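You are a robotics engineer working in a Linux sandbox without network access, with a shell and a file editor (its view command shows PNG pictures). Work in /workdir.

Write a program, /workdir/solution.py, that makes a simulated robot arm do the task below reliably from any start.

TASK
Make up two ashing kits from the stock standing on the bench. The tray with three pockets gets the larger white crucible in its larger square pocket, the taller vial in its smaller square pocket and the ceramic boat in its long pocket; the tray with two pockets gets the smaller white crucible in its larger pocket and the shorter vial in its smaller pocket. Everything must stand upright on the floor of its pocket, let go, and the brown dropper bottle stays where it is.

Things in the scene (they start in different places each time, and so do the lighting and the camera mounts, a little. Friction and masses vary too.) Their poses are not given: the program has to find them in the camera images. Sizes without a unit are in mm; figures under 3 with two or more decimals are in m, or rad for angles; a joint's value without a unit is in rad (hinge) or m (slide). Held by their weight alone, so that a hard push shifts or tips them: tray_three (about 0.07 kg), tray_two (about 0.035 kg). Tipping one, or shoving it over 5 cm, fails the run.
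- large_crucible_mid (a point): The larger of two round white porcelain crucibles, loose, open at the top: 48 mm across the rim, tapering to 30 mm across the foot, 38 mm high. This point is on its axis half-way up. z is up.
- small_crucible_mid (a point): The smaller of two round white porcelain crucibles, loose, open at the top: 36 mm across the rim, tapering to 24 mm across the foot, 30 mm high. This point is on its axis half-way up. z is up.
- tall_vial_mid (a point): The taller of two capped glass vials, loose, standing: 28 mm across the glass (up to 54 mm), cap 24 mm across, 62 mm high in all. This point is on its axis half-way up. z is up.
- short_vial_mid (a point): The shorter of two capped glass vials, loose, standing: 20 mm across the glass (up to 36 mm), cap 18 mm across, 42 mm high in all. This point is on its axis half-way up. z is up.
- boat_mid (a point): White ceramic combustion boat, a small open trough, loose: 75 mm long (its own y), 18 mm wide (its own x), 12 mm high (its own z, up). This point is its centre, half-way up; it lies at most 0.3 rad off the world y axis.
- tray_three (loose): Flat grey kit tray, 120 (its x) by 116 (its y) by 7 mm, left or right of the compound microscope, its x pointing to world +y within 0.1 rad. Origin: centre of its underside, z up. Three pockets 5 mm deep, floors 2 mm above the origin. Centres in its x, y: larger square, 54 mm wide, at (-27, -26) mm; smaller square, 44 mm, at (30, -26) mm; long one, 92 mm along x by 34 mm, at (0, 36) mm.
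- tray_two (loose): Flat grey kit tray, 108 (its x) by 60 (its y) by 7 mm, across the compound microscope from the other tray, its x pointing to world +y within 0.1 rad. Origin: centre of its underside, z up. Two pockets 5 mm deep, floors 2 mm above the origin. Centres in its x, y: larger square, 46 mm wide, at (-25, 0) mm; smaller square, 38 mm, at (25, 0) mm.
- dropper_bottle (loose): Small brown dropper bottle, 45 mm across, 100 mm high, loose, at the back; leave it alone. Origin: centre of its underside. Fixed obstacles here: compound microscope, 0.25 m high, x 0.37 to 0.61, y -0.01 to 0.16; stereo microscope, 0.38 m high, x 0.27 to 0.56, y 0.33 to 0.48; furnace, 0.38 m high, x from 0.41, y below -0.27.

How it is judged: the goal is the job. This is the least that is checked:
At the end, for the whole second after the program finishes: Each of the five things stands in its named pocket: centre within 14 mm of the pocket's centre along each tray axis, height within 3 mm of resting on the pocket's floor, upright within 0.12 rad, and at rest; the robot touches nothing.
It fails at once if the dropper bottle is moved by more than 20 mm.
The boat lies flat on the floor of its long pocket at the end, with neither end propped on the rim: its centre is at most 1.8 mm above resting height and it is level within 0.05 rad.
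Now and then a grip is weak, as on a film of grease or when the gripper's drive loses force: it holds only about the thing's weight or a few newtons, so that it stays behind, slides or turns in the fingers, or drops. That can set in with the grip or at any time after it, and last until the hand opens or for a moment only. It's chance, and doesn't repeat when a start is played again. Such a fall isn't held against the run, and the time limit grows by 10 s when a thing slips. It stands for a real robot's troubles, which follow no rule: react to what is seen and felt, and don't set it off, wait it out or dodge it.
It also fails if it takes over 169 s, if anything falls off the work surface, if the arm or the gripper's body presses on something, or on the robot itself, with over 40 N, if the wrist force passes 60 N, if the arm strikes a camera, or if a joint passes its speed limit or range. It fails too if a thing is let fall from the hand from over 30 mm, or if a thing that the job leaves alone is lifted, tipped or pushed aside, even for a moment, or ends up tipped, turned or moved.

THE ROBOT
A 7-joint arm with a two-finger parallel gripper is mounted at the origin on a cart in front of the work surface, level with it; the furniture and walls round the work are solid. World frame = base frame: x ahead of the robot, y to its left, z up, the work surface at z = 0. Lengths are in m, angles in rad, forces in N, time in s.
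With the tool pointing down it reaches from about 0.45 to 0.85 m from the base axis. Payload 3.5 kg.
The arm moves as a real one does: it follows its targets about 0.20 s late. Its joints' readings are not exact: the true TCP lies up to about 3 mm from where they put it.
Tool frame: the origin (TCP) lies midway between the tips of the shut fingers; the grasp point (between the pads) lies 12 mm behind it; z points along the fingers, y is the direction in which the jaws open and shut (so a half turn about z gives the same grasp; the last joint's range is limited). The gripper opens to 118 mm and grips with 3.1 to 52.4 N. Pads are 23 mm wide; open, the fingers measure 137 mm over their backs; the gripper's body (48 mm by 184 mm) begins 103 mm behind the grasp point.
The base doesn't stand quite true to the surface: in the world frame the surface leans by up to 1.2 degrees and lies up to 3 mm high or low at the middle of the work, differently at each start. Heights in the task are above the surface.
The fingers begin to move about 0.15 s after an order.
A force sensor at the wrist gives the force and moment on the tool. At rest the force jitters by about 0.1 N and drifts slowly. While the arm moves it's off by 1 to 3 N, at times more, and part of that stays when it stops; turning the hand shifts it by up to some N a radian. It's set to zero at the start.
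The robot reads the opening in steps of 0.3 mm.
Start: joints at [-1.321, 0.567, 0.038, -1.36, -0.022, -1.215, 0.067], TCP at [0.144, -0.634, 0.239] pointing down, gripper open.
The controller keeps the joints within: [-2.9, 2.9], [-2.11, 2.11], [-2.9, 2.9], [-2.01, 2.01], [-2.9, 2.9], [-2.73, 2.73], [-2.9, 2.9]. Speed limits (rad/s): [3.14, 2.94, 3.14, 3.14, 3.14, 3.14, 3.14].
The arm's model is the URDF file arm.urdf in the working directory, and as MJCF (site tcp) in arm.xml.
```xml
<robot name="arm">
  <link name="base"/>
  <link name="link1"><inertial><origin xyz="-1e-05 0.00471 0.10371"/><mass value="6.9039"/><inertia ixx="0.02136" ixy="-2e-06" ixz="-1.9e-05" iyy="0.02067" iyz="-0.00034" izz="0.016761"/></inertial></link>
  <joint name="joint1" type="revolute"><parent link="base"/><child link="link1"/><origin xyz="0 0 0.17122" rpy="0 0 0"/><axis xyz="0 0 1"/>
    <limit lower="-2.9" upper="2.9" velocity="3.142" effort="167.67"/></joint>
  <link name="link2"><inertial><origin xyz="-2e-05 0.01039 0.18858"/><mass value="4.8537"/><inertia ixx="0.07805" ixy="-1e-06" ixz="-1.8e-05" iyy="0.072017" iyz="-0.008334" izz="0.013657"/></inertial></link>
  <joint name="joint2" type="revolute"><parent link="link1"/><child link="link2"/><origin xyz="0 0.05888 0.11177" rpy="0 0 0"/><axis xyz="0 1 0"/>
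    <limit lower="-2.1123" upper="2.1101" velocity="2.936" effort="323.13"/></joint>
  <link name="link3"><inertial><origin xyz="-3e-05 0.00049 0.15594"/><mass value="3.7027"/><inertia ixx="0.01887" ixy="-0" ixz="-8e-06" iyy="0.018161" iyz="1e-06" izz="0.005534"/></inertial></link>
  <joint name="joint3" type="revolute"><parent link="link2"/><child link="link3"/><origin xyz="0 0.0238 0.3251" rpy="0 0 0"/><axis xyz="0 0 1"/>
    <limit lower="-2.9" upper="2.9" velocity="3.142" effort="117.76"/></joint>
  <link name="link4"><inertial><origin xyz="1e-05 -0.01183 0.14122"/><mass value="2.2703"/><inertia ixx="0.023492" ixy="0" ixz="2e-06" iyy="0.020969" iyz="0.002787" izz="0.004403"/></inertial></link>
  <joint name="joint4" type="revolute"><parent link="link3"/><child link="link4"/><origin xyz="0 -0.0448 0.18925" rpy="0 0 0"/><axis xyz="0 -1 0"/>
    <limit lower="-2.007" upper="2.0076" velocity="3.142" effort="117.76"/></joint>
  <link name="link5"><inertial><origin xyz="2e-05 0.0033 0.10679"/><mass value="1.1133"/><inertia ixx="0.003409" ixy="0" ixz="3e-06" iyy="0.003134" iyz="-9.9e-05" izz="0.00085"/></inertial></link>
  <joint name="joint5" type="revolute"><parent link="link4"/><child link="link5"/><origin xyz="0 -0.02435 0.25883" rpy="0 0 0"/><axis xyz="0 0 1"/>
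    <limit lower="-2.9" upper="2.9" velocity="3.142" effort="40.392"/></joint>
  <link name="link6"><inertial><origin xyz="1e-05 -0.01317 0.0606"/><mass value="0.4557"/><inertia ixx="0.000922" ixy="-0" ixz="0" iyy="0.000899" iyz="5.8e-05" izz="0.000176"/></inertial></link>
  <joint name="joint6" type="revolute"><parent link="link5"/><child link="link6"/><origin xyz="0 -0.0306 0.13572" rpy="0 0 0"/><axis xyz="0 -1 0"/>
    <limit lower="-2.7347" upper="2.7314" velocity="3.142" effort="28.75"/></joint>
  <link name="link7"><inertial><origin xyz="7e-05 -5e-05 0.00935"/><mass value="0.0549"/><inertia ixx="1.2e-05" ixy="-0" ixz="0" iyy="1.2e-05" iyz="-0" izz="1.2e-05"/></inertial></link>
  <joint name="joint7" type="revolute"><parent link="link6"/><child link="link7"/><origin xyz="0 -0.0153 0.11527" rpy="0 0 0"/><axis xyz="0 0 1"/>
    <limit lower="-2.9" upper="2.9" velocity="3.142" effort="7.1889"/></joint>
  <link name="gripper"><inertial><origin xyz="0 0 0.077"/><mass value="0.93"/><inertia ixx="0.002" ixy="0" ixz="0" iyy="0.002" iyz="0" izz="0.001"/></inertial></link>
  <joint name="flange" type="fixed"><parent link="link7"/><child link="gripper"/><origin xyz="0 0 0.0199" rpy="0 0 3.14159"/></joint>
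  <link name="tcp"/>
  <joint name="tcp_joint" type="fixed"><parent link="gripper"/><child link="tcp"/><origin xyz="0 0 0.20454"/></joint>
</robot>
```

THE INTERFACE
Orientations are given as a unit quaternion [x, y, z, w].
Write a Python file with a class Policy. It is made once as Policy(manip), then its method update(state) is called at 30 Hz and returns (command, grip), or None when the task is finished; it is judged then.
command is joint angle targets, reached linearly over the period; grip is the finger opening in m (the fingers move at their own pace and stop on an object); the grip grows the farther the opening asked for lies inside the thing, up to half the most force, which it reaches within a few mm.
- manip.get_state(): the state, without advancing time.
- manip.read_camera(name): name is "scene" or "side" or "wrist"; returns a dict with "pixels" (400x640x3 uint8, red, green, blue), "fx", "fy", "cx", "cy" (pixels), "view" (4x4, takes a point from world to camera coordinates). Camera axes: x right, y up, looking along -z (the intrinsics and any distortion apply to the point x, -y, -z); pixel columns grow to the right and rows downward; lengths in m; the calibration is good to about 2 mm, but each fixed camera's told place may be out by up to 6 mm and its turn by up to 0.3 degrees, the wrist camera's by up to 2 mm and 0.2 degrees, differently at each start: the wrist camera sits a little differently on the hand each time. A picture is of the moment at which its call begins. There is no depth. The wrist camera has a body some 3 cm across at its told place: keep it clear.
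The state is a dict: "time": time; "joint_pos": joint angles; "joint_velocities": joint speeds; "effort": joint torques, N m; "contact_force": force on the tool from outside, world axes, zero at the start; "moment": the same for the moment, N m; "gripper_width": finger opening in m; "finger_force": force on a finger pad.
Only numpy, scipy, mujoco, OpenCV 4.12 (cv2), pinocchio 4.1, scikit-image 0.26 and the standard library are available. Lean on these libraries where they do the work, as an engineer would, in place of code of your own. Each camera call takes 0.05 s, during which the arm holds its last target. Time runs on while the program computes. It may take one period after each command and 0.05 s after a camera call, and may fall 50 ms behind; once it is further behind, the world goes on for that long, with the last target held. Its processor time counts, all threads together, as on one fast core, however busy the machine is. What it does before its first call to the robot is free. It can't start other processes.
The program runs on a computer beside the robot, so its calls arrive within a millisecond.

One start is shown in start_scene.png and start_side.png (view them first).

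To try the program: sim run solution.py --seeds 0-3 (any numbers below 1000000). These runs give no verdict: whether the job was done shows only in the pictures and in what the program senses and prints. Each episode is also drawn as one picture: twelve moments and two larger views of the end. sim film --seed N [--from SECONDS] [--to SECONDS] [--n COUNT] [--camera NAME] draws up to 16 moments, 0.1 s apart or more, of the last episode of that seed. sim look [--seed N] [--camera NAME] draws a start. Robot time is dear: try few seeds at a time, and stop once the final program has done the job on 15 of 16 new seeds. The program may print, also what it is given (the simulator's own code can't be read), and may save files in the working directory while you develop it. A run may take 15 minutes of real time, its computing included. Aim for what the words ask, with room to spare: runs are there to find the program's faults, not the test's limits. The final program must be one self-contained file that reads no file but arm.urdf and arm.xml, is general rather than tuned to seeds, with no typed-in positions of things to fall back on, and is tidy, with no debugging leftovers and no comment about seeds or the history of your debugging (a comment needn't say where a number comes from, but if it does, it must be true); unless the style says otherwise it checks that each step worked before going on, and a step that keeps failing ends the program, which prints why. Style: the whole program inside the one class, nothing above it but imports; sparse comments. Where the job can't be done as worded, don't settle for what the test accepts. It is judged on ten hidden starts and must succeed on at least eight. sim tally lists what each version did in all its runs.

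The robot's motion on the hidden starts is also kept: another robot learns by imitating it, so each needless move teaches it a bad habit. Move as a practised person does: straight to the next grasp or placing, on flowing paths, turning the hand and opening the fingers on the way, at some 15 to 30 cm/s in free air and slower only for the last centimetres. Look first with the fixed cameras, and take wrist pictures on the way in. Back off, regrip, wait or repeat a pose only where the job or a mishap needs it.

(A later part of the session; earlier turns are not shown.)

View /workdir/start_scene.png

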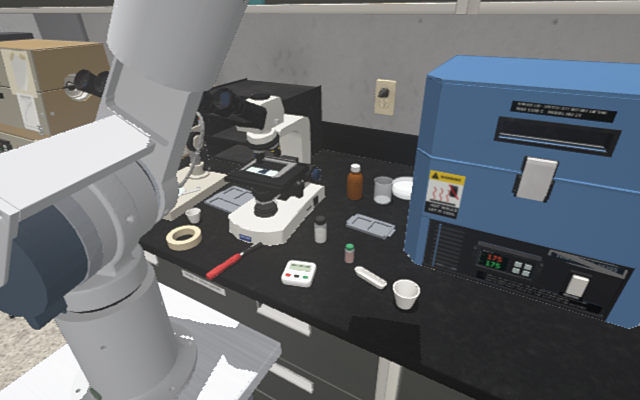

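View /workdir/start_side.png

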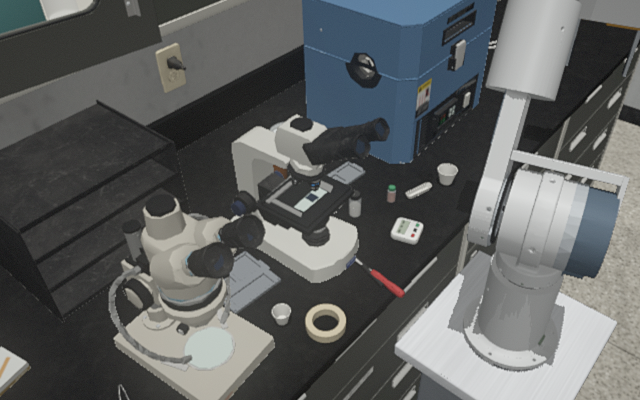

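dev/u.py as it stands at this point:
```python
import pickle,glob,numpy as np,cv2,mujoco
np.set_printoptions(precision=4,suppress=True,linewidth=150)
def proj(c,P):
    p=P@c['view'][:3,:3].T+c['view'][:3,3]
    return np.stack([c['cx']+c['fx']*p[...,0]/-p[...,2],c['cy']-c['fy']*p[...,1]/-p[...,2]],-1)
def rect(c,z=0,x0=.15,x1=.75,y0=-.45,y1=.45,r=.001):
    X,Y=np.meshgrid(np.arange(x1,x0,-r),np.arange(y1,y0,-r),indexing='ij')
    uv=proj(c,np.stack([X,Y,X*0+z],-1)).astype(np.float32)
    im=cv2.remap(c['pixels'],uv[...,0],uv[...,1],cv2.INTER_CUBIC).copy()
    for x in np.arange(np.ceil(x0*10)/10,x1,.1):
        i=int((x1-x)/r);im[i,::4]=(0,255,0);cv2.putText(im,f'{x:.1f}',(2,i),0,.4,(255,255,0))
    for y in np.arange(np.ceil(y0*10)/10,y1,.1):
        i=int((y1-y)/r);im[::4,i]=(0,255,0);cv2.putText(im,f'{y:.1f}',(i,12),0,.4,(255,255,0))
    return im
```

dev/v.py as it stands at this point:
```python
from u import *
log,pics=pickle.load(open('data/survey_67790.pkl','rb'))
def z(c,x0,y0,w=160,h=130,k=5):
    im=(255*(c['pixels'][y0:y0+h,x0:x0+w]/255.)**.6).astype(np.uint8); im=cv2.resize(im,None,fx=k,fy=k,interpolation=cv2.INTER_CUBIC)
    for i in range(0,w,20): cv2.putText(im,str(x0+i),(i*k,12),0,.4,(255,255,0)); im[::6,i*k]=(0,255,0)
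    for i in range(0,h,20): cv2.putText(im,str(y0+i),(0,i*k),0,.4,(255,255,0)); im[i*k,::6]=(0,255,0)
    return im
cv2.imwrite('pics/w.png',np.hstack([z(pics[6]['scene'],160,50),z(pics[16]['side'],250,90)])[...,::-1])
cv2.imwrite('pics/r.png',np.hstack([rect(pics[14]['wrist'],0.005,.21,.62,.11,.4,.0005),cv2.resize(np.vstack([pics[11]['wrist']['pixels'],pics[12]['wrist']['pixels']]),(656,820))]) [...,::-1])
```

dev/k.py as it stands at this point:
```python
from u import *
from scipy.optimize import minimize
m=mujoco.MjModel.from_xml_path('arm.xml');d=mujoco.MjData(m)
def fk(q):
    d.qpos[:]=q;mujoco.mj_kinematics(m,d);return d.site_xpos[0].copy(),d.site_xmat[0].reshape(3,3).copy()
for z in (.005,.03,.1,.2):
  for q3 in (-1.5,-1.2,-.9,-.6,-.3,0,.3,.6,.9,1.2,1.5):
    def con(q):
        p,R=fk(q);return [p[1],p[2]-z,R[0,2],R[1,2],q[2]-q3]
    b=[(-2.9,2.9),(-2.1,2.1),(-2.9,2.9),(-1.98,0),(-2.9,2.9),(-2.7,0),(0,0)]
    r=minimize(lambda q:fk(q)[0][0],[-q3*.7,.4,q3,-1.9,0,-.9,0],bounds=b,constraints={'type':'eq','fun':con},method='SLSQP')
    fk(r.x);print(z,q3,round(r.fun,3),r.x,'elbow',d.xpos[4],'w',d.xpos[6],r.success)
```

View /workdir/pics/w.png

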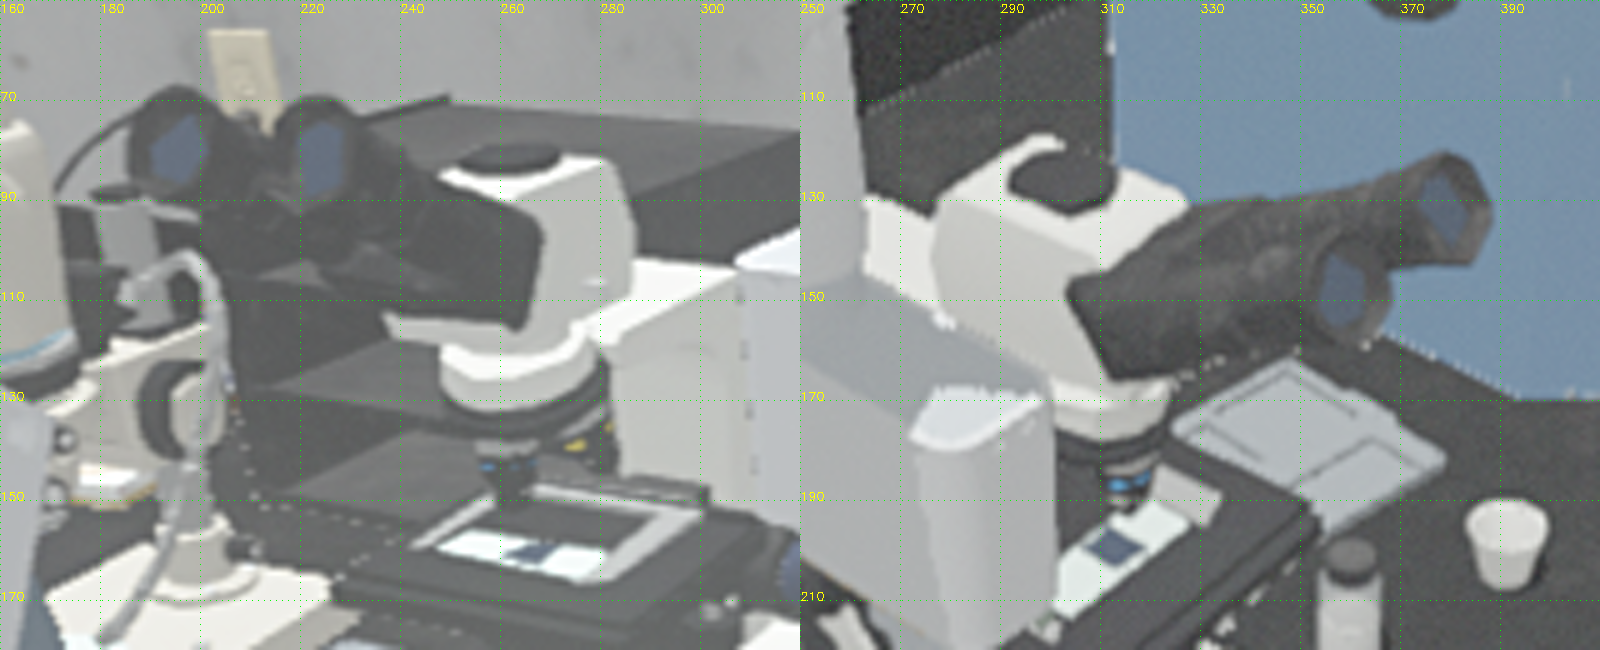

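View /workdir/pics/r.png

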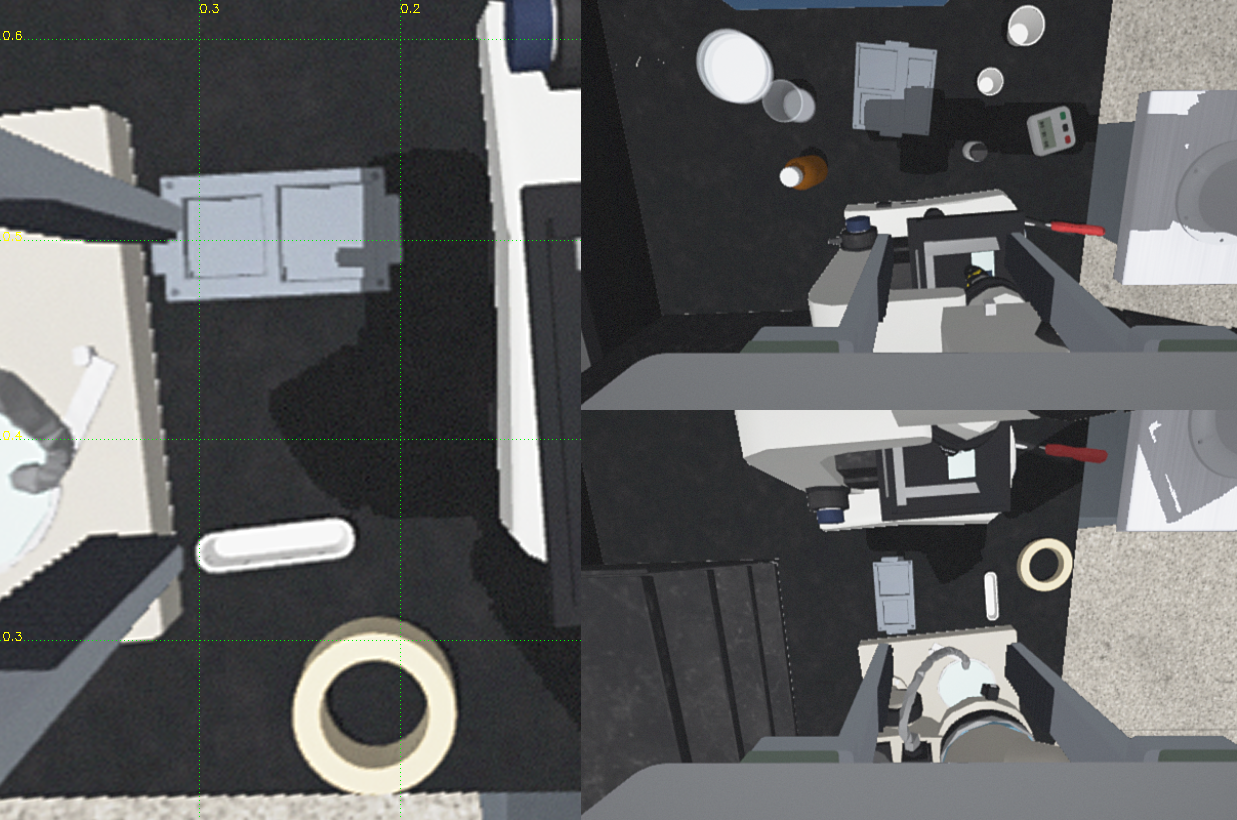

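```bash
cd /workdir; cat > dev/v.py <<'E'
from u import *
log,pics=pickle.load(open('data/survey_67790.pkl','rb'))
def tri(a,b):
    A=np.zeros((3,3));B=np.zeros(3)
    for c,(u,v) in ((pics[6]['scene'],a),(pics[16]['side'],b)):
        T=np.linalg.inv(c['view']);d=T[:3,:3]@[(u-c['cx'])/c['fx'],-(v-c['cy'])/c['fy'],-1];d/=np.linalg.norm(d)
        M=np.eye(3)-np.outer(d,d);A+=M;B+=M@T[:3,3]
    p=np.linalg.solve(A,B);return p,proj(pics[6]['scene'],p)-a
print('eyeL',tri((195,80),(358,148)));print('eyeR',tri((224,82),(378,132)));print('top',tri((262,81),(302,126)))
print('slide',tri((266,160),(312,199)))
E
python3 dev/v.py
```

```text
eyeL (array([0.2929, 0.0924, 0.3528]), array([-1.4276,  2.9782]))
eyeR (array([0.2991, 0.0307, 0.3515]), array([-1.5826,  3.4065]))
top (array([0.4466, 0.0713, 0.3224]), array([-1.4256,  3.1585]))
slide (array([0.4288, 0.0731, 0.1517]), array([-1.201,  2.082]))
```

```bash
cd /workdir; cat > dev/v.py <<'E'
from u import *
log,pics=pickle.load(open('data/survey_67790.pkl','rb'))
m=mujoco.MjModel.from_xml_path('arm.xml');d=mujoco.MjData(m)
out=[]
for i,n in ((14,'side'),(16,'side'),(7,'side'),(7,'scene'),(8,'scene'),(6,'scene')):
    if n not in pics[i]: i+=1
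    c=pics[i][n]; d.qpos[:]=pics[i]['state']['joint_pos'];mujoco.mj_kinematics(m,d)
    o=np.round(proj(c,d.xpos[6]))-[75,65]; o=np.maximum(o,0).astype(int)
    im=cv2.resize(c['pixels'][o[1]:o[1]+150,o[0]:o[0]+150],None,fx=4,fy=4,interpolation=cv2.INTER_CUBIC)
    a=np.linspace(0,6.3,30)
    for y,col in ((-.04,(0,0,255)),(0,(0,255,0)),(.04,(255,255,0)),(.06,(255,0,0))):
        P=d.xpos[6]+np.c_[.035*np.cos(a),a*0+y,.035*np.sin(a)]@d.xmat[6].reshape(3,3).T
        cv2.polylines(im,[((proj(c,P)-o+.5)*4).astype(np.int32)],0,col)
    out.append(im)
cv2.imwrite('pics/w.png',np.vstack([np.hstack(out[:3]),np.hstack(out[3:])])[...,::-1])
E
python3 dev/v.py
```

View /workdir/pics/w.png

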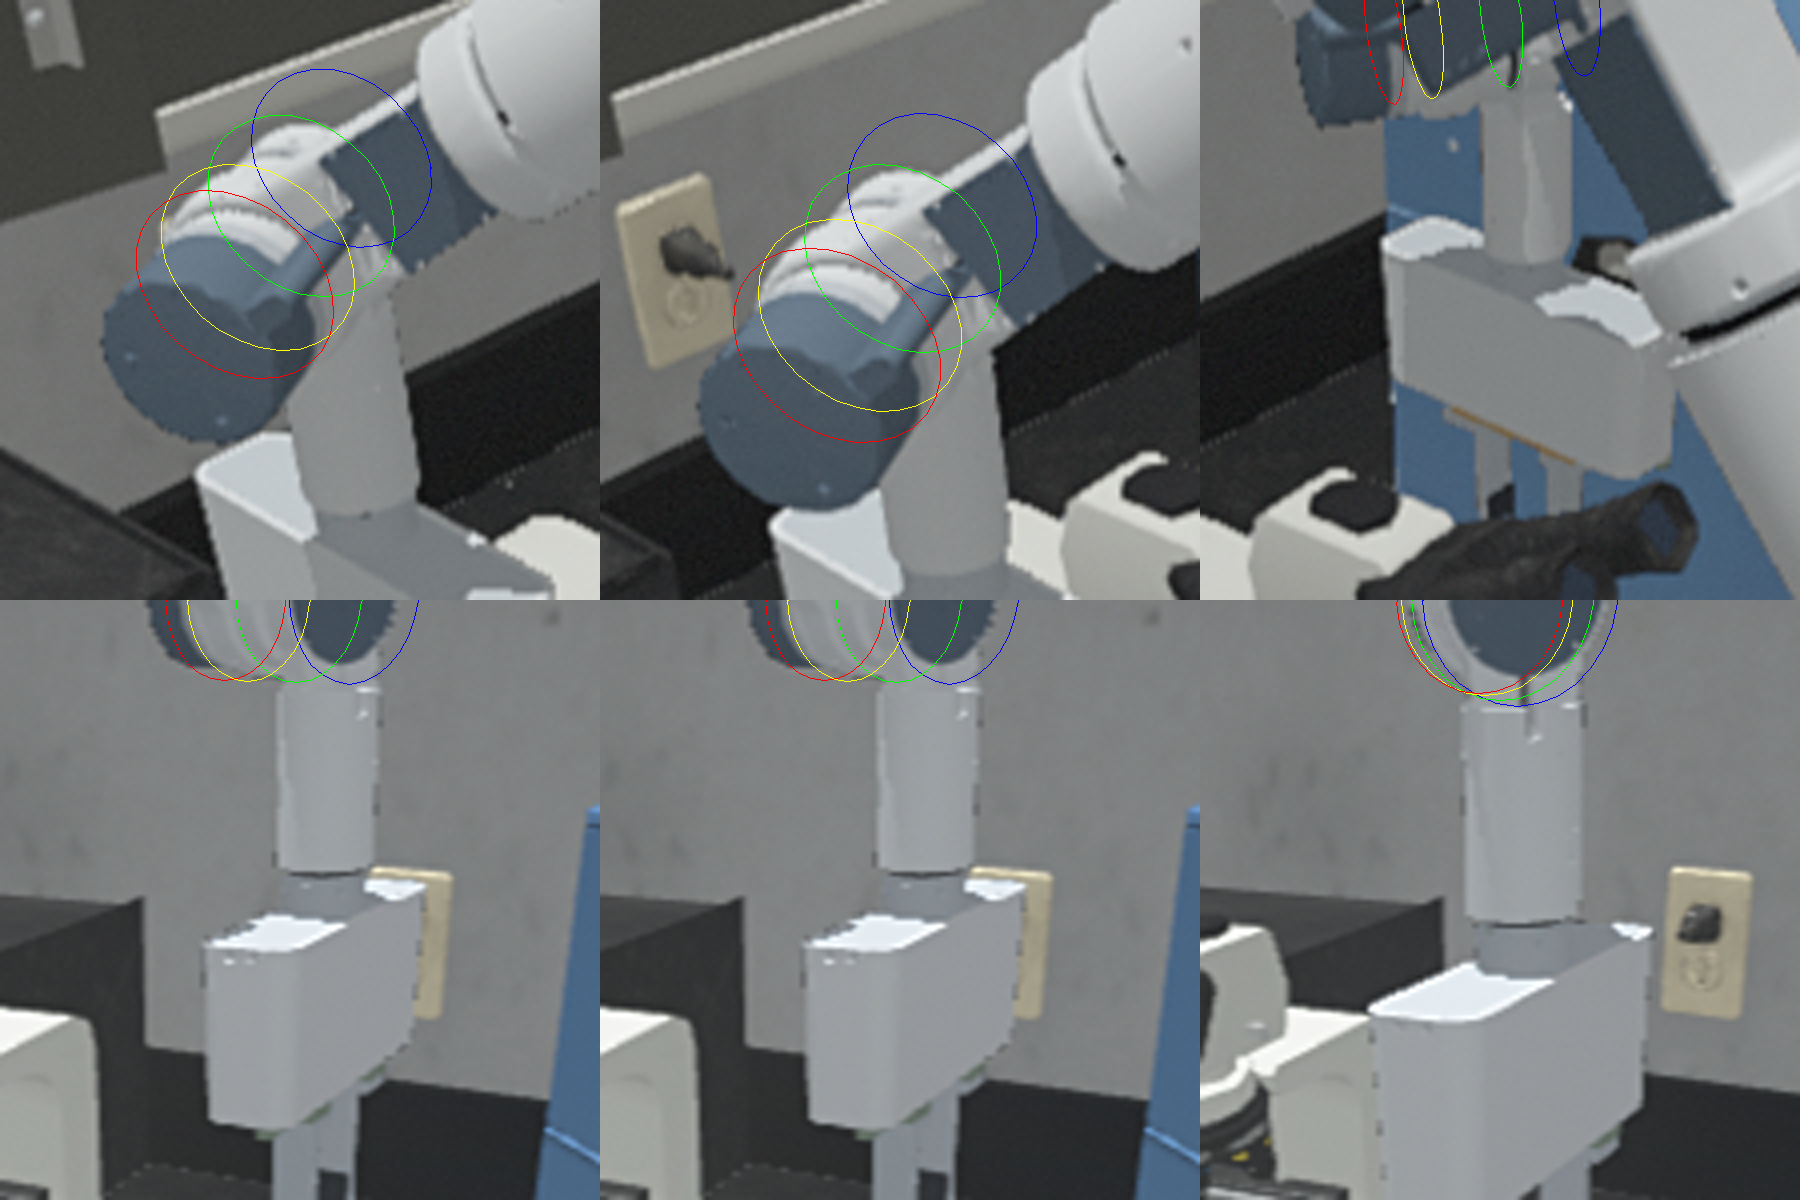

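```bash
cd /workdir; cat > dev/k.py <<'E'
from u import *
import itertools
from scipy.spatial.transform import Rotation as Ro
from multiprocessing import Pool
m=mujoco.MjModel.from_xml_path('arm.xml');d=mujoco.MjData(m)
J=np.zeros((6,7));f=[0,1,3,4,5,6]
def fk(q):
    d.qpos[:]=q;mujoco.mj_kinematics(m,d);mujoco.mj_comPos(m,d);return d.site_xpos[0].copy(),d.site_xmat[0].reshape(3,3).copy()
def ik(p,R,q3):
    az=np.arctan2(p[1],p[0]);q=np.array([az-.65*q3,.7,q3,-1.8,-q3,-.7,0]);q[6]=az+.5*q3-np.arctan2(R[1,0],R[0,0])
    for i in range(15):
        a,B=fk(q);E=R@B.T;e=np.r_[p-a,Ro.from_matrix(E).as_rotvec()]
        if abs(e).max()<1e-4: return q if q[3]>-1.975 and q[5]<-.2 else None
        mujoco.mj_jacSite(m,d,J[:3],J[3:],0);dq=np.linalg.solve(J[:,f],e);q[f]+=dq/max(1,abs(dq).max()/.6)
B=np.array([[.37,-.01,-1,.61,.16,.25],[.27,.33,-1,.56,.48,.38],[.41,-.8,-1,.8,-.27,.38],[.34,.01,.25,.49,.115,.335],[.275,.01,.28,.35,.115,.375]])
H=np.array([[x,y,z,0] for x in(-.024,.024) for y in np.linspace(-.092,.092,9) for z in(-.115,-.195)]+[[.069,-.02,-.184,.018]]+[[0,0,z,.024] for z in(-.22,-.25,-.28,-.31)])
a=np.linspace(0,6.28,8,endpoint=False)
L6=np.array([[.03*np.cos(t),y,.03*np.sin(t),.006] for t in a for y in(-.03,.03,.06,.09)])
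L5=np.array([[0,0,z,r] for z,r in((.1,.03),(.06,.035),(.03,.045),(0,.045),(-.04,.045),(-.08,.045),(-.14,.05))])
def clear(p,R):
    P=np.r_[H[:,:3]@R.T+p,L6[:,:3]@d.xmat[6].reshape(3,3).T+d.xpos[6],L5[:,:3]@d.xmat[5].reshape(3,3).T+d.xpos[5]];r=np.r_[H[:,3],L6[:,3],L5[:,3]]
    e=np.maximum(B[:,:3]-P[:,None],P[:,None]-B[:,3:]);D=np.linalg.norm(np.maximum(e,0),axis=2)+np.minimum(e.max(2),0)-r[:,None]
    i,j=np.unravel_index(D.argmin(),D.shape);return D[i,j],('body' if i<36 else 'cam' if i==36 else 'tube' if i<41 else 'hub' if i<73 else 'fore')+str(j)
def go(a):
    n,p,yaws,rolls=a;p=np.array(p);out=f'{n} {p}\n'
    for yaw in yaws:
      for roll in rolls:
        res=[]
        for t in range(-25,26,5):
            R=Ro.from_euler('ZYX',[yaw,t,180+roll],degrees=True).as_matrix();best=(-1,'',0)
            for q3 in np.arange(-1.3,.7,.1):
                if ik(p,R,q3) is not None:
                    c=clear(p,R)
                    if c[0]>best[0]+1e-4:best=(*c,q3)
            res.append('   --     ' if best[0]==-1 else f'{best[0]*1e3:3.0f}{best[1][0]}{best[1][-1]}/{best[2]:4.1f}')
        out+=f' yaw{yaw:5d} r{roll:3d} '+' '.join(res)+'\n'
    return out
if __name__=='__main__':
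    Y=list(range(-150,181,30))
    S=[('Lslot',[.35,.26,.02],Y,[0]),('Lslot boat',[.35,.26,.005],[-105,-90,-75,75,90,105],[-15,-8,0,8,15]),('L big',[.51,.233,.02],Y,[0]),('L vial',[.51,.29,.035],Y,[0]),('L boat',[.45,.26,.008],[-90,90],[0]),('s1',[.425,-.065,.015],Y,[0]),('s4',[.325,-.31,.015],Y,[0]),('Rbig',[.56,-.185,.02],Y,[0])]
    print('tilt -25..25 (positive: top leans to the camera side)')
    for o in Pool(4).map(go,S):print(o)
E
OMP_NUM_THREADS=1 python3 dev/k.py
```

```text
tilt -25..25 (positive: top leans to the camera side)
Lslot [0.35 0.26 0.02]
 yaw -150 r  0 -64h1/ 0.6 -57h1/ 0.5 -56h1/ 0.2 -57h1/-0.2 -53h1/-0.4 -39h1/-1.3    --         --         --         --         --     
 yaw -120 r  0 -73f1/-0.8 -73h1/ 0.1 -68h1/ 0.0 -63h1/-0.2 -58h1/-1.3 -39h1/-1.3    --         --         --         --         --     
 yaw  -90 r  0 -85t1/-1.3 -61h1/-0.1 -64h1/-0.3 -66h1/-0.5 -60h1/-1.3 -39h1/-1.3 -12h1/-1.1    --         --         --         --     
 yaw  -60 r  0 -66b1/-1.3 -53b1/-1.0 -49h1/-0.7 -61h1/-0.7 -56h1/-1.3 -39h1/-1.3 -16f1/-1.2   5c0/-1.1  -7c0/-1.2 -19c0/-1.3 -30c0/-1.3
 yaw  -30 r  0    --         --         --      -60h1/-1.3 -51h1/-1.3 -39h1/-1.3 -25h1/-1.2 -14h1/-1.1  -6b1/-1.0 -11b0/-1.1 -24b0/-1.1
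 yaw    0 r  0    --         --         --         --      -38h1/-1.3 -39h1/-1.3 -39h1/-1.3 -41h1/-1.2 -38h1/ 0.1 -35h1/ 0.3 -32h1/ 0.6
 yaw   30 r  0    --         --         --         --         --      -39h1/-1.3 -53h1/-0.4 -57h1/-0.2 -56h1/ 0.2 -57h1/ 0.5 -64h1/ 0.6
 yaw   60 r  0    --         --         --         --         --      -39h1/-1.3 -58h1/-1.3 -63h1/-0.2 -68h1/ 0.0 -73h1/ 0.1 -80c1/-1.3
 yaw   90 r  0    --         --         --         --      -12h1/-1.1 -39h1/-1.3 -60h1/-1.3 -66h1/-0.5 -64h1/-0.3 -76c1/-0.9 -85t1/-1.3
 yaw  120 r  0 -15t0/-1.2   2t0/-1.2  21t0/-1.0  10h1/-1.0 -16f1/-1.2 -39h1/-1.3 -56h1/-1.3 -61h1/-0.7 -49h1/-0.7 -53b1/-1.0 -66b1/-1.3
 yaw  150 r  0 -24b0/-1.1 -11b0/-1.1  -6b1/-1.0 -14h1/-1.1 -25h1/-1.2 -39h1/-1.3 -51h1/-1.3 -60h1/-1.3    --         --         --     
 yaw  180 r  0 -32h1/ 0.6 -35h1/ 0.3 -38h1/ 0.1 -41h1/-1.2 -39h1/-1.3 -39h1/-1.3 -38h1/-1.3    --         --         --         --     

Lslot boat [0.35  0.26  0.005]
 yaw -105 r-15 -78h1/ 0.2 -74h1/ 0.5 -69h1/-0.8 -57h1/ 0.3 -47h1/-0.5 -20h1/-0.4 -16c0/-1.0 -30c0/-1.2 -34c0/-1.3 -31c0/-1.2    --     
 yaw -105 r -8 -77f1/-1.3 -75h1/ 0.2 -73h1/ 0.1 -72h1/ 0.0 -56h1/-1.2 -30h1/-0.5 -11c0/-1.0 -16c0/-1.2    --         --         --     
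 yaw -105 r  0 -81t1/-1.3 -74h1/-0.4 -68h1/-0.1 -63h1/-0.3 -67h1/-1.3 -41h1/-1.2 -39f1/-1.3    --         --         --         --     
 yaw -105 r  8 -90t1/-1.3 -67t1/-1.0 -59h1/-0.5 -63h1/-0.7 -71h1/-1.3    --         --         --         --         --         --     
 yaw -105 r 15 -68t1/-1.3 -58t1/-1.3 -47h1/-1.0 -40h1/-0.9    --         --         --         --         --         --         --     
 yaw  -90 r-15 -81t1/-1.3 -74h1/-0.2 -74h1/ 0.4 -70h1/-0.8 -57h1/ 0.2 -42h1/-0.5 -15h1/-0.4 -16f1/-1.1 -29c0/-1.2 -42c0/-1.2 -53c0/-1.3
 yaw  -90 r -8 -84t1/-1.3 -73h1/-0.2 -74h1/-1.0 -69h1/-0.9 -67h1/-0.2 -42h1/-0.6 -14h1/-1.0 -17c0/-1.1 -31f1/-1.3 -43c0/-1.3    --     
 yaw  -90 r  0 -85t1/-1.3 -65h1/-0.3 -67h1/-0.3 -68h1/-0.5 -68h1/-1.3 -41h1/-1.2 -12h1/-1.0    --         --         --         --     
 yaw  -90 r  8 -66h1/-1.3 -59t1/-0.9 -48h1/-0.7 -59h1/-0.8 -61h1/-1.2    --         --         --         --         --         --     
 yaw  -90 r 15 -44t1/-1.3 -37t1/-1.3 -25h1/-1.0    --         --         --         --         --         --         --         --     
 yaw  -75 r-15 -97t1/-1.3 -74t1/-1.3 -75h1/ 0.2 -73h1/ 0.2 -71h1/ 0.2 -56h1/ 0.1 -37h1/-0.5 -11h1/-0.4  -8c0/-1.0 -20c0/-1.1 -32c0/-1.1
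 yaw  -75 r -8 -90t1/-1.3 -70h1/-0.4 -70h1/-0.1 -71h1/-0.2 -74h1/-0.2 -53h1/-1.2 -27h1/-0.4  -2c0/-0.9 -15c0/-1.1 -28c0/-1.2 -40c0/-1.3
 yaw  -75 r  0 -70t1/-1.3 -56t1/-0.6 -62h1/-0.5 -66h1/-0.6 -67h1/-0.8 -41h1/-1.2 -14h1/-1.0  -9c0/-1.1    --         --         --     
 yaw  -75 r  8 -52b1/-1.3 -36b1/-1.0 -43h1/-0.9 -69h1/-1.3    --         --         --         --         --         --         --     
 yaw  -75 r 15 -48b1/-1.3 -32b1/-1.3    --         --         --         --         --         --         --         --         --     
 yaw   75 r-15    --         --         --         --         --         --         --      -59c1/-1.2 -62c1/-1.3 -65c1/-1.3 -68c1/-1.3
 yaw   75 r -8    --         --         --         --         --         --      -71h1/-1.3 -63h1/-0.7 -69c1/-1.3 -82c1/-1.3 -90t1/-1.3
 yaw   75 r  0    --         --         --         --      -39f1/-1.3 -41h1/-1.2 -67h1/-1.3 -63h1/-0.3 -68h1/-0.1 -77c1/-0.5 -89c1/-1.3
 yaw   75 r  8    --         --         --       16b0/-1.0  -2h1/-0.9 -30h1/-0.5 -56h1/-1.2 -72h1/ 0.0 -73h1/ 0.1 -75h1/ 0.2 -82c1/-1.3
 yaw   75 r 15    --      -21h3/-0.9  -3t0/-1.1  14b0/-1.0   7h1/-0.8 -20h1/-0.4 -47h1/-0.5 -57h1/ 0.3 -69h1/-0.8 -74h1/ 0.5 -78h1/ 0.2
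 yaw   90 r-15    --         --         --         --         --         --         --         --      -31c1/-1.0 -37t1/-1.3 -44t1/-1.3
 yaw   90 r -8    --         --         --         --         --         --      -61h1/-1.2 -59h1/-0.8 -53c1/-0.7 -59t1/-0.9 -66h1/-1.3
 yaw   90 r  0    --         --         --         --      -12h1/-1.0 -41h1/-1.2 -68h1/-1.3 -68h1/-0.5 -67h1/-0.3 -76c1/-0.8 -85t1/-1.3
 yaw   90 r  8    --       -9t0/-1.2  12t0/-1.0  16c1/-0.9 -14h1/-1.0 -42h1/-0.6 -67h1/-0.2 -69h1/-0.9 -74h1/-1.0 -76c1/-0.3 -89c1/-1.3
 yaw   90 r 15 -30h3/-0.4 -12t0/-1.1  10t0/-1.0  14h1/-0.8 -15h1/-0.4 -42h1/-0.5 -57h1/ 0.2 -70h1/-0.8 -74h1/ 0.4 -75c1/-0.3 -88c1/-1.3
 yaw  105 r-15    --         --         --         --         --         --         --         --         --      -32b1/-1.3 -48b1/-1.3
 yaw  105 r -8    --         --         --         --         --         --         --      -69h1/-1.3 -43h1/-0.9 -36b1/-1.0 -52b1/-1.3
 yaw  105 r  0    --         --         --        2f1/-1.1 -14h1/-1.0 -41h1/-1.2 -67h1/-0.8 -66h1/-0.6 -62h1/-0.5 -56t1/-0.6 -70t1/-1.3
 yaw  105 r  8 -18t0/-1.2   0t0/-1.1  23t0/-0.9   1h1/-0.9 -27h1/-0.4 -53h1/-1.2 -74h1/-0.2 -71h1/-0.2 -70h1/-0.1 -70c1/-0.4 -90t1/-1.3
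 yaw  105 r 15 -16t0/-1.1   7t0/-0.9  16f1/-0.8 -11h1/-0.4 -37h1/-0.5 -56h1/ 0.1 -71h1/ 0.2 -73h1/ 0.2 -75h1/ 0.2 -78c1/-1.3 -97t1/-1.3

L big [0.51  0.233 0.02 ]
 yaw -150 r  0 -18b1/ 0.2 -21h1/-0.2 -22f1/-0.6 -23f1/-0.9 -14b0/ 0.5 -19b0/-1.1 -27b0/-1.3 -35b0/-1.3 -44b0/-1.3 -51b0/-1.3 -59b0/-1.3
 yaw -120 r  0 -53f1/-0.5 -57f1/-0.9 -50h1/ 0.6 -37h1/ 0.6 -14h1/ 0.6 -15h1/-0.5 -28c0/-1.3 -42c0/-1.3 -54c0/-1.3 -66c0/-1.3 -77c0/-1.3
 yaw  -90 r  0 -74h1/-0.5 -67h1/ 0.6 -54h1/ 0.6 -35h1/ 0.6 -12h1/ 0.6 -14c0/ 0.1 -30c0/-1.3 -45c0/-1.3 -59c0/-1.3 -73c0/-1.3 -85c0/-1.3
 yaw  -60 r  0 -66h1/ 0.3 -55h1/ 0.3 -44h1/ 0.3 -26h1/ 0.4 -14h1/ 0.4   5h1/ 0.5  -8b0/-1.1 -23b0/-1.3 -37b0/-1.3 -50b0/-1.3 -63b0/-1.3
 yaw  -30 r  0 -63h1/-0.5 -58h1/-0.4 -41h1/-0.2 -28h1/ 0.0 -14b0/ 0.3 -19b0/-1.1 -27b0/-1.2 -35b0/-1.3 -44b0/-1.3 -51b0/-1.3 -56b0/-1.3
 yaw    0 r  0 -19b0/-1.0 -19b0/-1.1 -19b0/-1.1 -19b0/-1.1 -19b0/-1.1 -19b0/-1.1 -19b0/-1.1 -19b0/-1.0 -19b0/-1.0 -19b0/-0.9 -19b0/-0.9
 yaw   30 r  0 -59b0/-1.3 -51b0/-1.3 -44b0/-1.3 -35b0/-1.3 -27b0/-1.3 -19b0/-1.1 -14b0/ 0.5 -23f1/-0.9 -22f1/-0.6 -21h1/-0.2 -18b1/ 0.2
 yaw   60 r  0 -63b0/-1.3 -50b0/-1.3 -37b0/-1.3 -23b0/-1.3  -8b0/-1.2   5h1/ 0.5 -14h1/ 0.6 -37h1/ 0.6 -50h1/ 0.6 -57f1/-0.9 -53f1/-0.5
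 yaw   90 r  0 -44t0/-1.3 -26t0/-1.3 -10t0/-1.3  10t0/-1.1  22h1/ 0.4   5h1/ 0.5 -12h1/ 0.6 -35h1/ 0.6 -54h1/ 0.6 -67h1/ 0.6 -74h1/-0.5
 yaw  120 r  0 -63b0/-1.3 -50b0/-1.3 -37b0/-1.3 -23b0/-1.3  -8b0/-1.1   5h1/ 0.5 -14h1/ 0.4 -26h1/ 0.4 -44h1/ 0.3 -55h1/ 0.3 -66h1/ 0.3
 yaw  150 r  0 -56b0/-1.3 -51b0/-1.3 -44b0/-1.3 -35b0/-1.3 -27b0/-1.2 -19b0/-1.1 -14b0/ 0.3 -28h1/ 0.0 -41h1/-0.2 -58h1/-0.4 -63h1/-0.5
 yaw  180 r  0 -19b0/-0.9 -19b0/-0.9 -19b0/-1.0 -19b0/-1.0 -19b0/-1.1 -19b0/-1.1 -19b0/-1.1 -19b0/-1.1 -19b0/-1.1 -19b0/-1.1 -19b0/-1.0

L vial [0.51  0.29  0.035]
 yaw -150 r  0 -53b1/-0.9 -58b1/-1.2 -53b1/-1.3 -58b1/-1.3 -60b1/-1.3 -52b1/-1.3 -47b1/-1.3 -42b1/-1.3 -36b1/-1.3 -31b1/-1.3 -26b1/-1.3
 yaw -120 r  0 -67b1/-1.3 -67b1/-1.3 -70b1/-1.3 -56b1/-1.3 -41b1/-1.3 -32h1/-1.3 -18b1/ 0.6 -11h1/ 0.3  -0b1/-1.2  -9c0/-1.3 -20c0/-1.3
 yaw  -90 r  0 -74t1/-1.3 -74t1/-1.3 -64t1/-1.3 -51h1/-1.3 -39h1/ 0.6 -32h1/-1.3 -15h1/ 0.6   4h1/ 0.6  -2c0/-1.2 -16c0/-1.3 -28c0/-1.3
 yaw  -60 r  0 -88t1/-1.3 -76t1/-1.3 -61h1/-1.3 -53h1/ 0.6 -42h1/ 0.6 -32h1/-1.3 -22h1/ 0.6  -7h1/ 0.6  11h1/ 0.6   7b0/-1.1  -6b0/-1.2
 yaw  -30 r  0 -72b1/-0.3 -66b1/-0.1 -68b1/-1.3 -54b1/-1.3 -40b1/ 0.6 -32h1/-1.3 -27b1/ 0.5 -19b1/-1.1 -10b1/-0.9  -1b1/-0.8  -2b0/-0.9
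 yaw    0 r  0 -52b1/-1.3 -52b1/-1.3 -52b1/-1.3 -52b1/-1.3 -52b1/-1.3 -52b1/-1.3 -52b1/-1.3 -52b1/-1.3 -43b1/-1.2 -33b1/-0.9 -23b1/-0.5
 yaw   30 r  0 -26b1/-1.3 -31b1/-1.3 -36b1/-1.3 -42b1/-1.3 -47b1/-1.3 -52b1/-1.3 -60b1/-1.3 -58b1/-1.3 -53b1/-1.3 -58b1/-1.2 -53b1/-0.9
 yaw   60 r  0  -6b0/-1.3   7b0/-1.2  -4c1/-1.2 -19c1/-1.3 -34c1/-1.3 -48c1/-1.3 -43c1/-1.3 -56b1/-1.3 -70b1/-1.3 -67b1/-1.3 -67b1/-1.3
 yaw   90 r  0   3t0/-1.2  20c1/-1.1   3c1/-1.2 -14c1/-1.2 -31c1/-1.3 -47c1/-1.3 -63c1/-1.3 -78c1/-1.3 -88c1/-1.3 -80c1/-1.3 -74t1/-1.3
 yaw  120 r  0  -6b0/-1.2   7b0/-1.1  11h1/ 0.6  -7h1/ 0.6 -22h1/ 0.6 -32h1/-1.3 -42h1/ 0.6 -55c1/ 0.4 -67c1/-1.3 -79c1/-1.3 -90c1/-1.3
 yaw  150 r  0  -2b0/-0.9  -1b1/-0.8 -10b1/-0.9 -19b1/-1.1 -27b1/ 0.5 -32h1/-1.3 -40b1/ 0.6 -54b1/-1.3 -68b1/-1.3 -66b1/-0.1 -72b1/-0.3
 yaw  180 r  0 -23b1/-0.5 -33b1/-0.9 -43b1/-1.2 -52b1/-1.3 -52b1/-1.3 -52b1/-1.3 -52b1/-1.3 -52b1/-1.3 -52b1/-1.3 -52b1/-1.3 -52b1/-1.3

L boat [0.45  0.26  0.008]
 yaw  -90 r  0 -85t1/-1.3 -76h1/-0.4 -65h1/ 0.5 -56h1/ 0.3 -47h1/ 0.2 -36h1/ 0.1 -14h1/-1.0 -18c0/-1.2 -32c0/-1.3 -46c0/-1.3 -58c0/-1.3
 yaw   90 r  0 -31h3/-0.2 -10t0/-1.2  11t0/-1.1  16c1/-0.9 -14h1/-1.0 -36h1/ 0.1 -47h1/ 0.2 -56h1/ 0.3 -65h1/ 0.5 -76c1/-0.4 -88c1/-1.3

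s1 [ 0.425 -0.065  0.015]
 yaw -150 r  0 -68b0/-1.3 -60b0/-1.3 -53b0/-1.3 -47b0/-1.3 -43b0/-1.3 -30b0/-1.3    --         --         --         --         --     
 yaw -120 r  0 -58b0/-1.3 -45b0/-1.3 -32b0/-1.3 -24b0/-1.3 -15b0/-1.3  -0b0/-1.3   8b0/-1.3  16f3/-1.3    --         --         --     
 yaw  -90 r  0 -63t3/-1.3 -53t3/-1.3 -31h3/-1.3 -19h3/-1.3  -3h3/-1.3  19f3/-1.1  41b0/-0.9  51b0/-0.9  62b0/-0.9  53f3/-1.1  27h2/-1.2
 yaw  -60 r  0    --         --         --         --      -26b0/-1.3 -12b0/-1.3  -3b0/-1.3   6b0/-1.2  15b0/-1.2  24b0/-1.1  32b0/-1.0
 yaw  -30 r  0    --         --         --         --         --      -37b0/-1.3 -32b0/-1.3 -27b0/-1.3 -21b0/-1.3 -16b0/-1.3 -11b0/-1.3
 yaw    0 r  0    --         --         --         --         --      -37b0/-1.3 -37b0/-1.3 -37b0/-1.3 -37b0/-1.3 -37b0/-1.3 -37b0/-1.3
 yaw   30 r  0    --         --         --         --         --      -30b0/-1.3 -43b0/-1.3 -47b0/-1.3 -53b0/-1.3 -60b0/-1.3 -68b0/-1.3
 yaw   60 r  0    --         --         --       -4c0/-1.3 -19c0/-1.3 -33c0/-1.3 -46c0/-1.3 -60c0/-1.3 -72c0/-1.3 -84c0/-1.3 -95c0/-1.3
 yaw   90 r  0  27h2/-1.2  35c0/-1.1  18c0/-1.2   1c0/-1.3 -16c0/-1.3 -32c0/-1.3 -48c0/-1.3 -53c0/-1.3 -53c0/-1.3 -53c0/-1.3 -63t3/-1.3
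 yaw  120 r  0  32b0/-1.0  24b0/-1.1  15b0/-1.2   6b0/-1.2  -3b0/-1.3 -13c0/-1.3 -26b0/-1.3    --         --         --         --     
 yaw  150 r  0 -11b0/-1.3 -16b0/-1.3 -21b0/-1.3 -27b0/-1.3 -32b0/-1.3 -37b0/-1.3    --         --         --         --         --     
 yaw  180 r  0 -37b0/-1.3 -37b0/-1.3 -37b0/-1.3 -37b0/-1.3 -37b0/-1.3 -37b0/-1.3    --         --         --         --         --     

s4 [ 0.325 -0.31   0.015]
 yaw -150 r  0 -51b2/-1.3 -38b2/-1.3 -25b2/-1.0 -13h2/-0.5 -27h2/-0.6 -26h2/-0.8  -3h2/-0.6  23h2/-1.1  45b2/-1.0  54b2/-1.0  62b2/-1.0
 yaw -120 r  0 -25b2/-1.3 -26b2/-1.3 -22b2/-1.3 -23h2/-1.0 -29h2/-0.7 -26h2/-0.8 -13h2/-0.7   1h2/-0.6   9b2/-1.1  14b2/-1.1  19b2/-1.0
 yaw  -90 r  0    --         --         --         --      -24h2/-1.1 -26h2/-0.8 -27h2/-0.8 -27h2/-0.1 -24h2/ 0.1 -17h2/ 0.4 -12h2/ 0.6
 yaw  -60 r  0    --         --         --         --      -15h2/-1.0 -26h2/-0.8 -37h2/-0.3 -37h2/ 0.0 -39h2/ 0.3 -39b2/ 0.6 -55h2/ 0.6
 yaw  -30 r  0    --         --         --         --       -4h2/-1.3 -26h2/-0.8 -26h2/-0.3 -39h2/-0.1 -43h2/ 0.2 -57h2/ 0.6 -69h2/ 0.6
 yaw    0 r  0    --         --         --         --        1h2/-1.3 -26h2/-0.8 -30h2/-0.4 -33c2/-0.3 -38c2/-0.4 -45t2/-0.6 -64t2/-1.1
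 yaw   30 r  0  62b2/-1.0  54b2/-1.0  45b2/-1.0  23h2/-1.1  -3h2/-0.6 -26h2/-0.8 -27h2/-0.6 -13h2/-0.5 -25b2/-1.0 -38b2/-1.3 -51b2/-1.3
 yaw   60 r  0  19b2/-1.0  14b2/-1.1   9b2/-1.1   1h2/-0.6 -13h2/-0.7 -26h2/-0.8 -29h2/-0.7 -23h2/-1.0 -22b2/-1.3 -26b2/-1.3 -25b2/-1.3
 yaw   90 r  0 -12h2/ 0.6 -17h2/ 0.4 -24h2/ 0.1 -27h2/-0.1 -27h2/-0.8 -26h2/-0.8 -24h2/-1.1    --         --         --         --     
 yaw  120 r  0 -55h2/ 0.6 -39b2/ 0.6 -39h2/ 0.3 -37h2/ 0.0 -37h2/-0.3 -26h2/-0.8 -15h2/-1.0    --         --         --         --     
 yaw  150 r  0 -69h2/ 0.6 -57h2/ 0.6 -43h2/ 0.2 -39h2/-0.1 -26h2/-0.3 -26h2/-0.8  -4h2/-1.3    --         --         --         --     
 yaw  180 r  0 -64t2/-1.1 -45t2/-0.6 -25h2/-0.2 -32h2/-0.3 -30h2/-0.4 -26h2/-0.8   1h2/-1.3    --         --         --         --     

Rbig [ 0.56  -0.185  0.02 ]
 yaw -150 r  0  19b2/-1.2  14b2/-1.3   9b2/-1.3   3b2/-1.3  -2b2/-1.3  -7b2/-1.3 -15b2/-1.3 -23b2/-1.3 -32b2/-1.3 -39b2/-1.3 -47b2/-1.3
 yaw -120 r  0  36f3/-1.0  45h0/-0.9  41c2/-1.1  26c2/-1.3  11c2/-1.3  -3c2/-1.3 -16c2/-1.3 -30c2/-1.3 -42c2/-1.3 -54c2/-1.3 -65c2/ 0.6
 yaw  -90 r  0   9f3/-1.0  24h0/-0.8  41f3/-0.7  31c2/-1.2  14c2/-1.3  -2c2/-1.3 -18c2/-1.3 -33c2/-1.3 -47c2/-1.3 -61c2/-1.3 -75h2/ 0.6
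 yaw  -60 r  0   4f3/-0.9  25f3/-0.7  45b2/-0.7  36b2/-1.1  27b2/-1.3  17c2/-1.3   4b2/-1.3 -11b2/-1.3 -25b2/-0.1 -39h2/ 0.6 -63h2/ 0.6
 yaw  -30 r  0  19b2/-1.1  14b2/-1.3   9b2/-1.3   3b2/-1.3  -2b2/-1.3  -7b2/-1.3 -15b2/-1.3 -23b2/-1.3 -32b2/-1.3 -39b2/-1.3 -47b2/-1.3
 yaw    0 r  0  -7b2/-1.3  -7b2/-1.3  -7b2/-1.3  -7b2/-1.3  -7b2/-1.3  -7b2/-1.3  -7b2/-1.3  -7b2/-1.3  -7b2/-1.3  -7b2/-1.3  -7b2/-1.3
 yaw   30 r  0 -47b2/-1.3 -39b2/-1.3 -32b2/-1.3 -23b2/-1.3 -15b2/-1.3  -7b2/-1.3  -2b2/-1.3   3b2/-1.3   9b2/-1.3  14b2/-1.3  19b2/-1.2
 yaw   60 r  0 -64h2/ 0.6 -45h2/ 0.6 -25b2/ 0.3 -11b2/-1.3   4b2/-1.3  18b2/-1.3  27b2/-1.3  36b2/-1.2  45b2/-1.0  36c0/-1.1  26c0/-1.1
 yaw   90 r  0 -75h2/ 0.6 -54h2/ 0.6 -28h2/ 0.6   1h2/ 0.6  33h2/ 0.5  61b2/ 0.2  71b2/-0.8  57c0/-0.7  41f3/-0.7  24h0/-0.8   9f3/-1.0
 yaw  120 r  0 -63h2/ 0.6 -39h2/ 0.6 -25b2/-0.1 -11b2/-1.3   4b2/-1.3  18b2/-1.3  27b2/-1.3  36b2/-1.1  45b2/-0.7  25f3/-0.7   4f3/-0.9
 yaw  150 r  0 -47b2/-1.3 -39b2/-1.3 -32b2/-1.3 -23b2/-1.3 -15b2/-1.3  -7b2/-1.3  -2b2/-1.3   3b2/-1.3   9b2/-1.3  14b2/-1.3  19b2/-1.1
 yaw  180 r  0  -7b2/-1.3  -7b2/-1.3  -7b2/-1.3  -7b2/-1.3  -7b2/-1.3  -7b2/-1.3  -7b2/-1.3  -7b2/-1.3  -7b2/-1.3  -7b2/-1.3  -7b2/-1.3
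```

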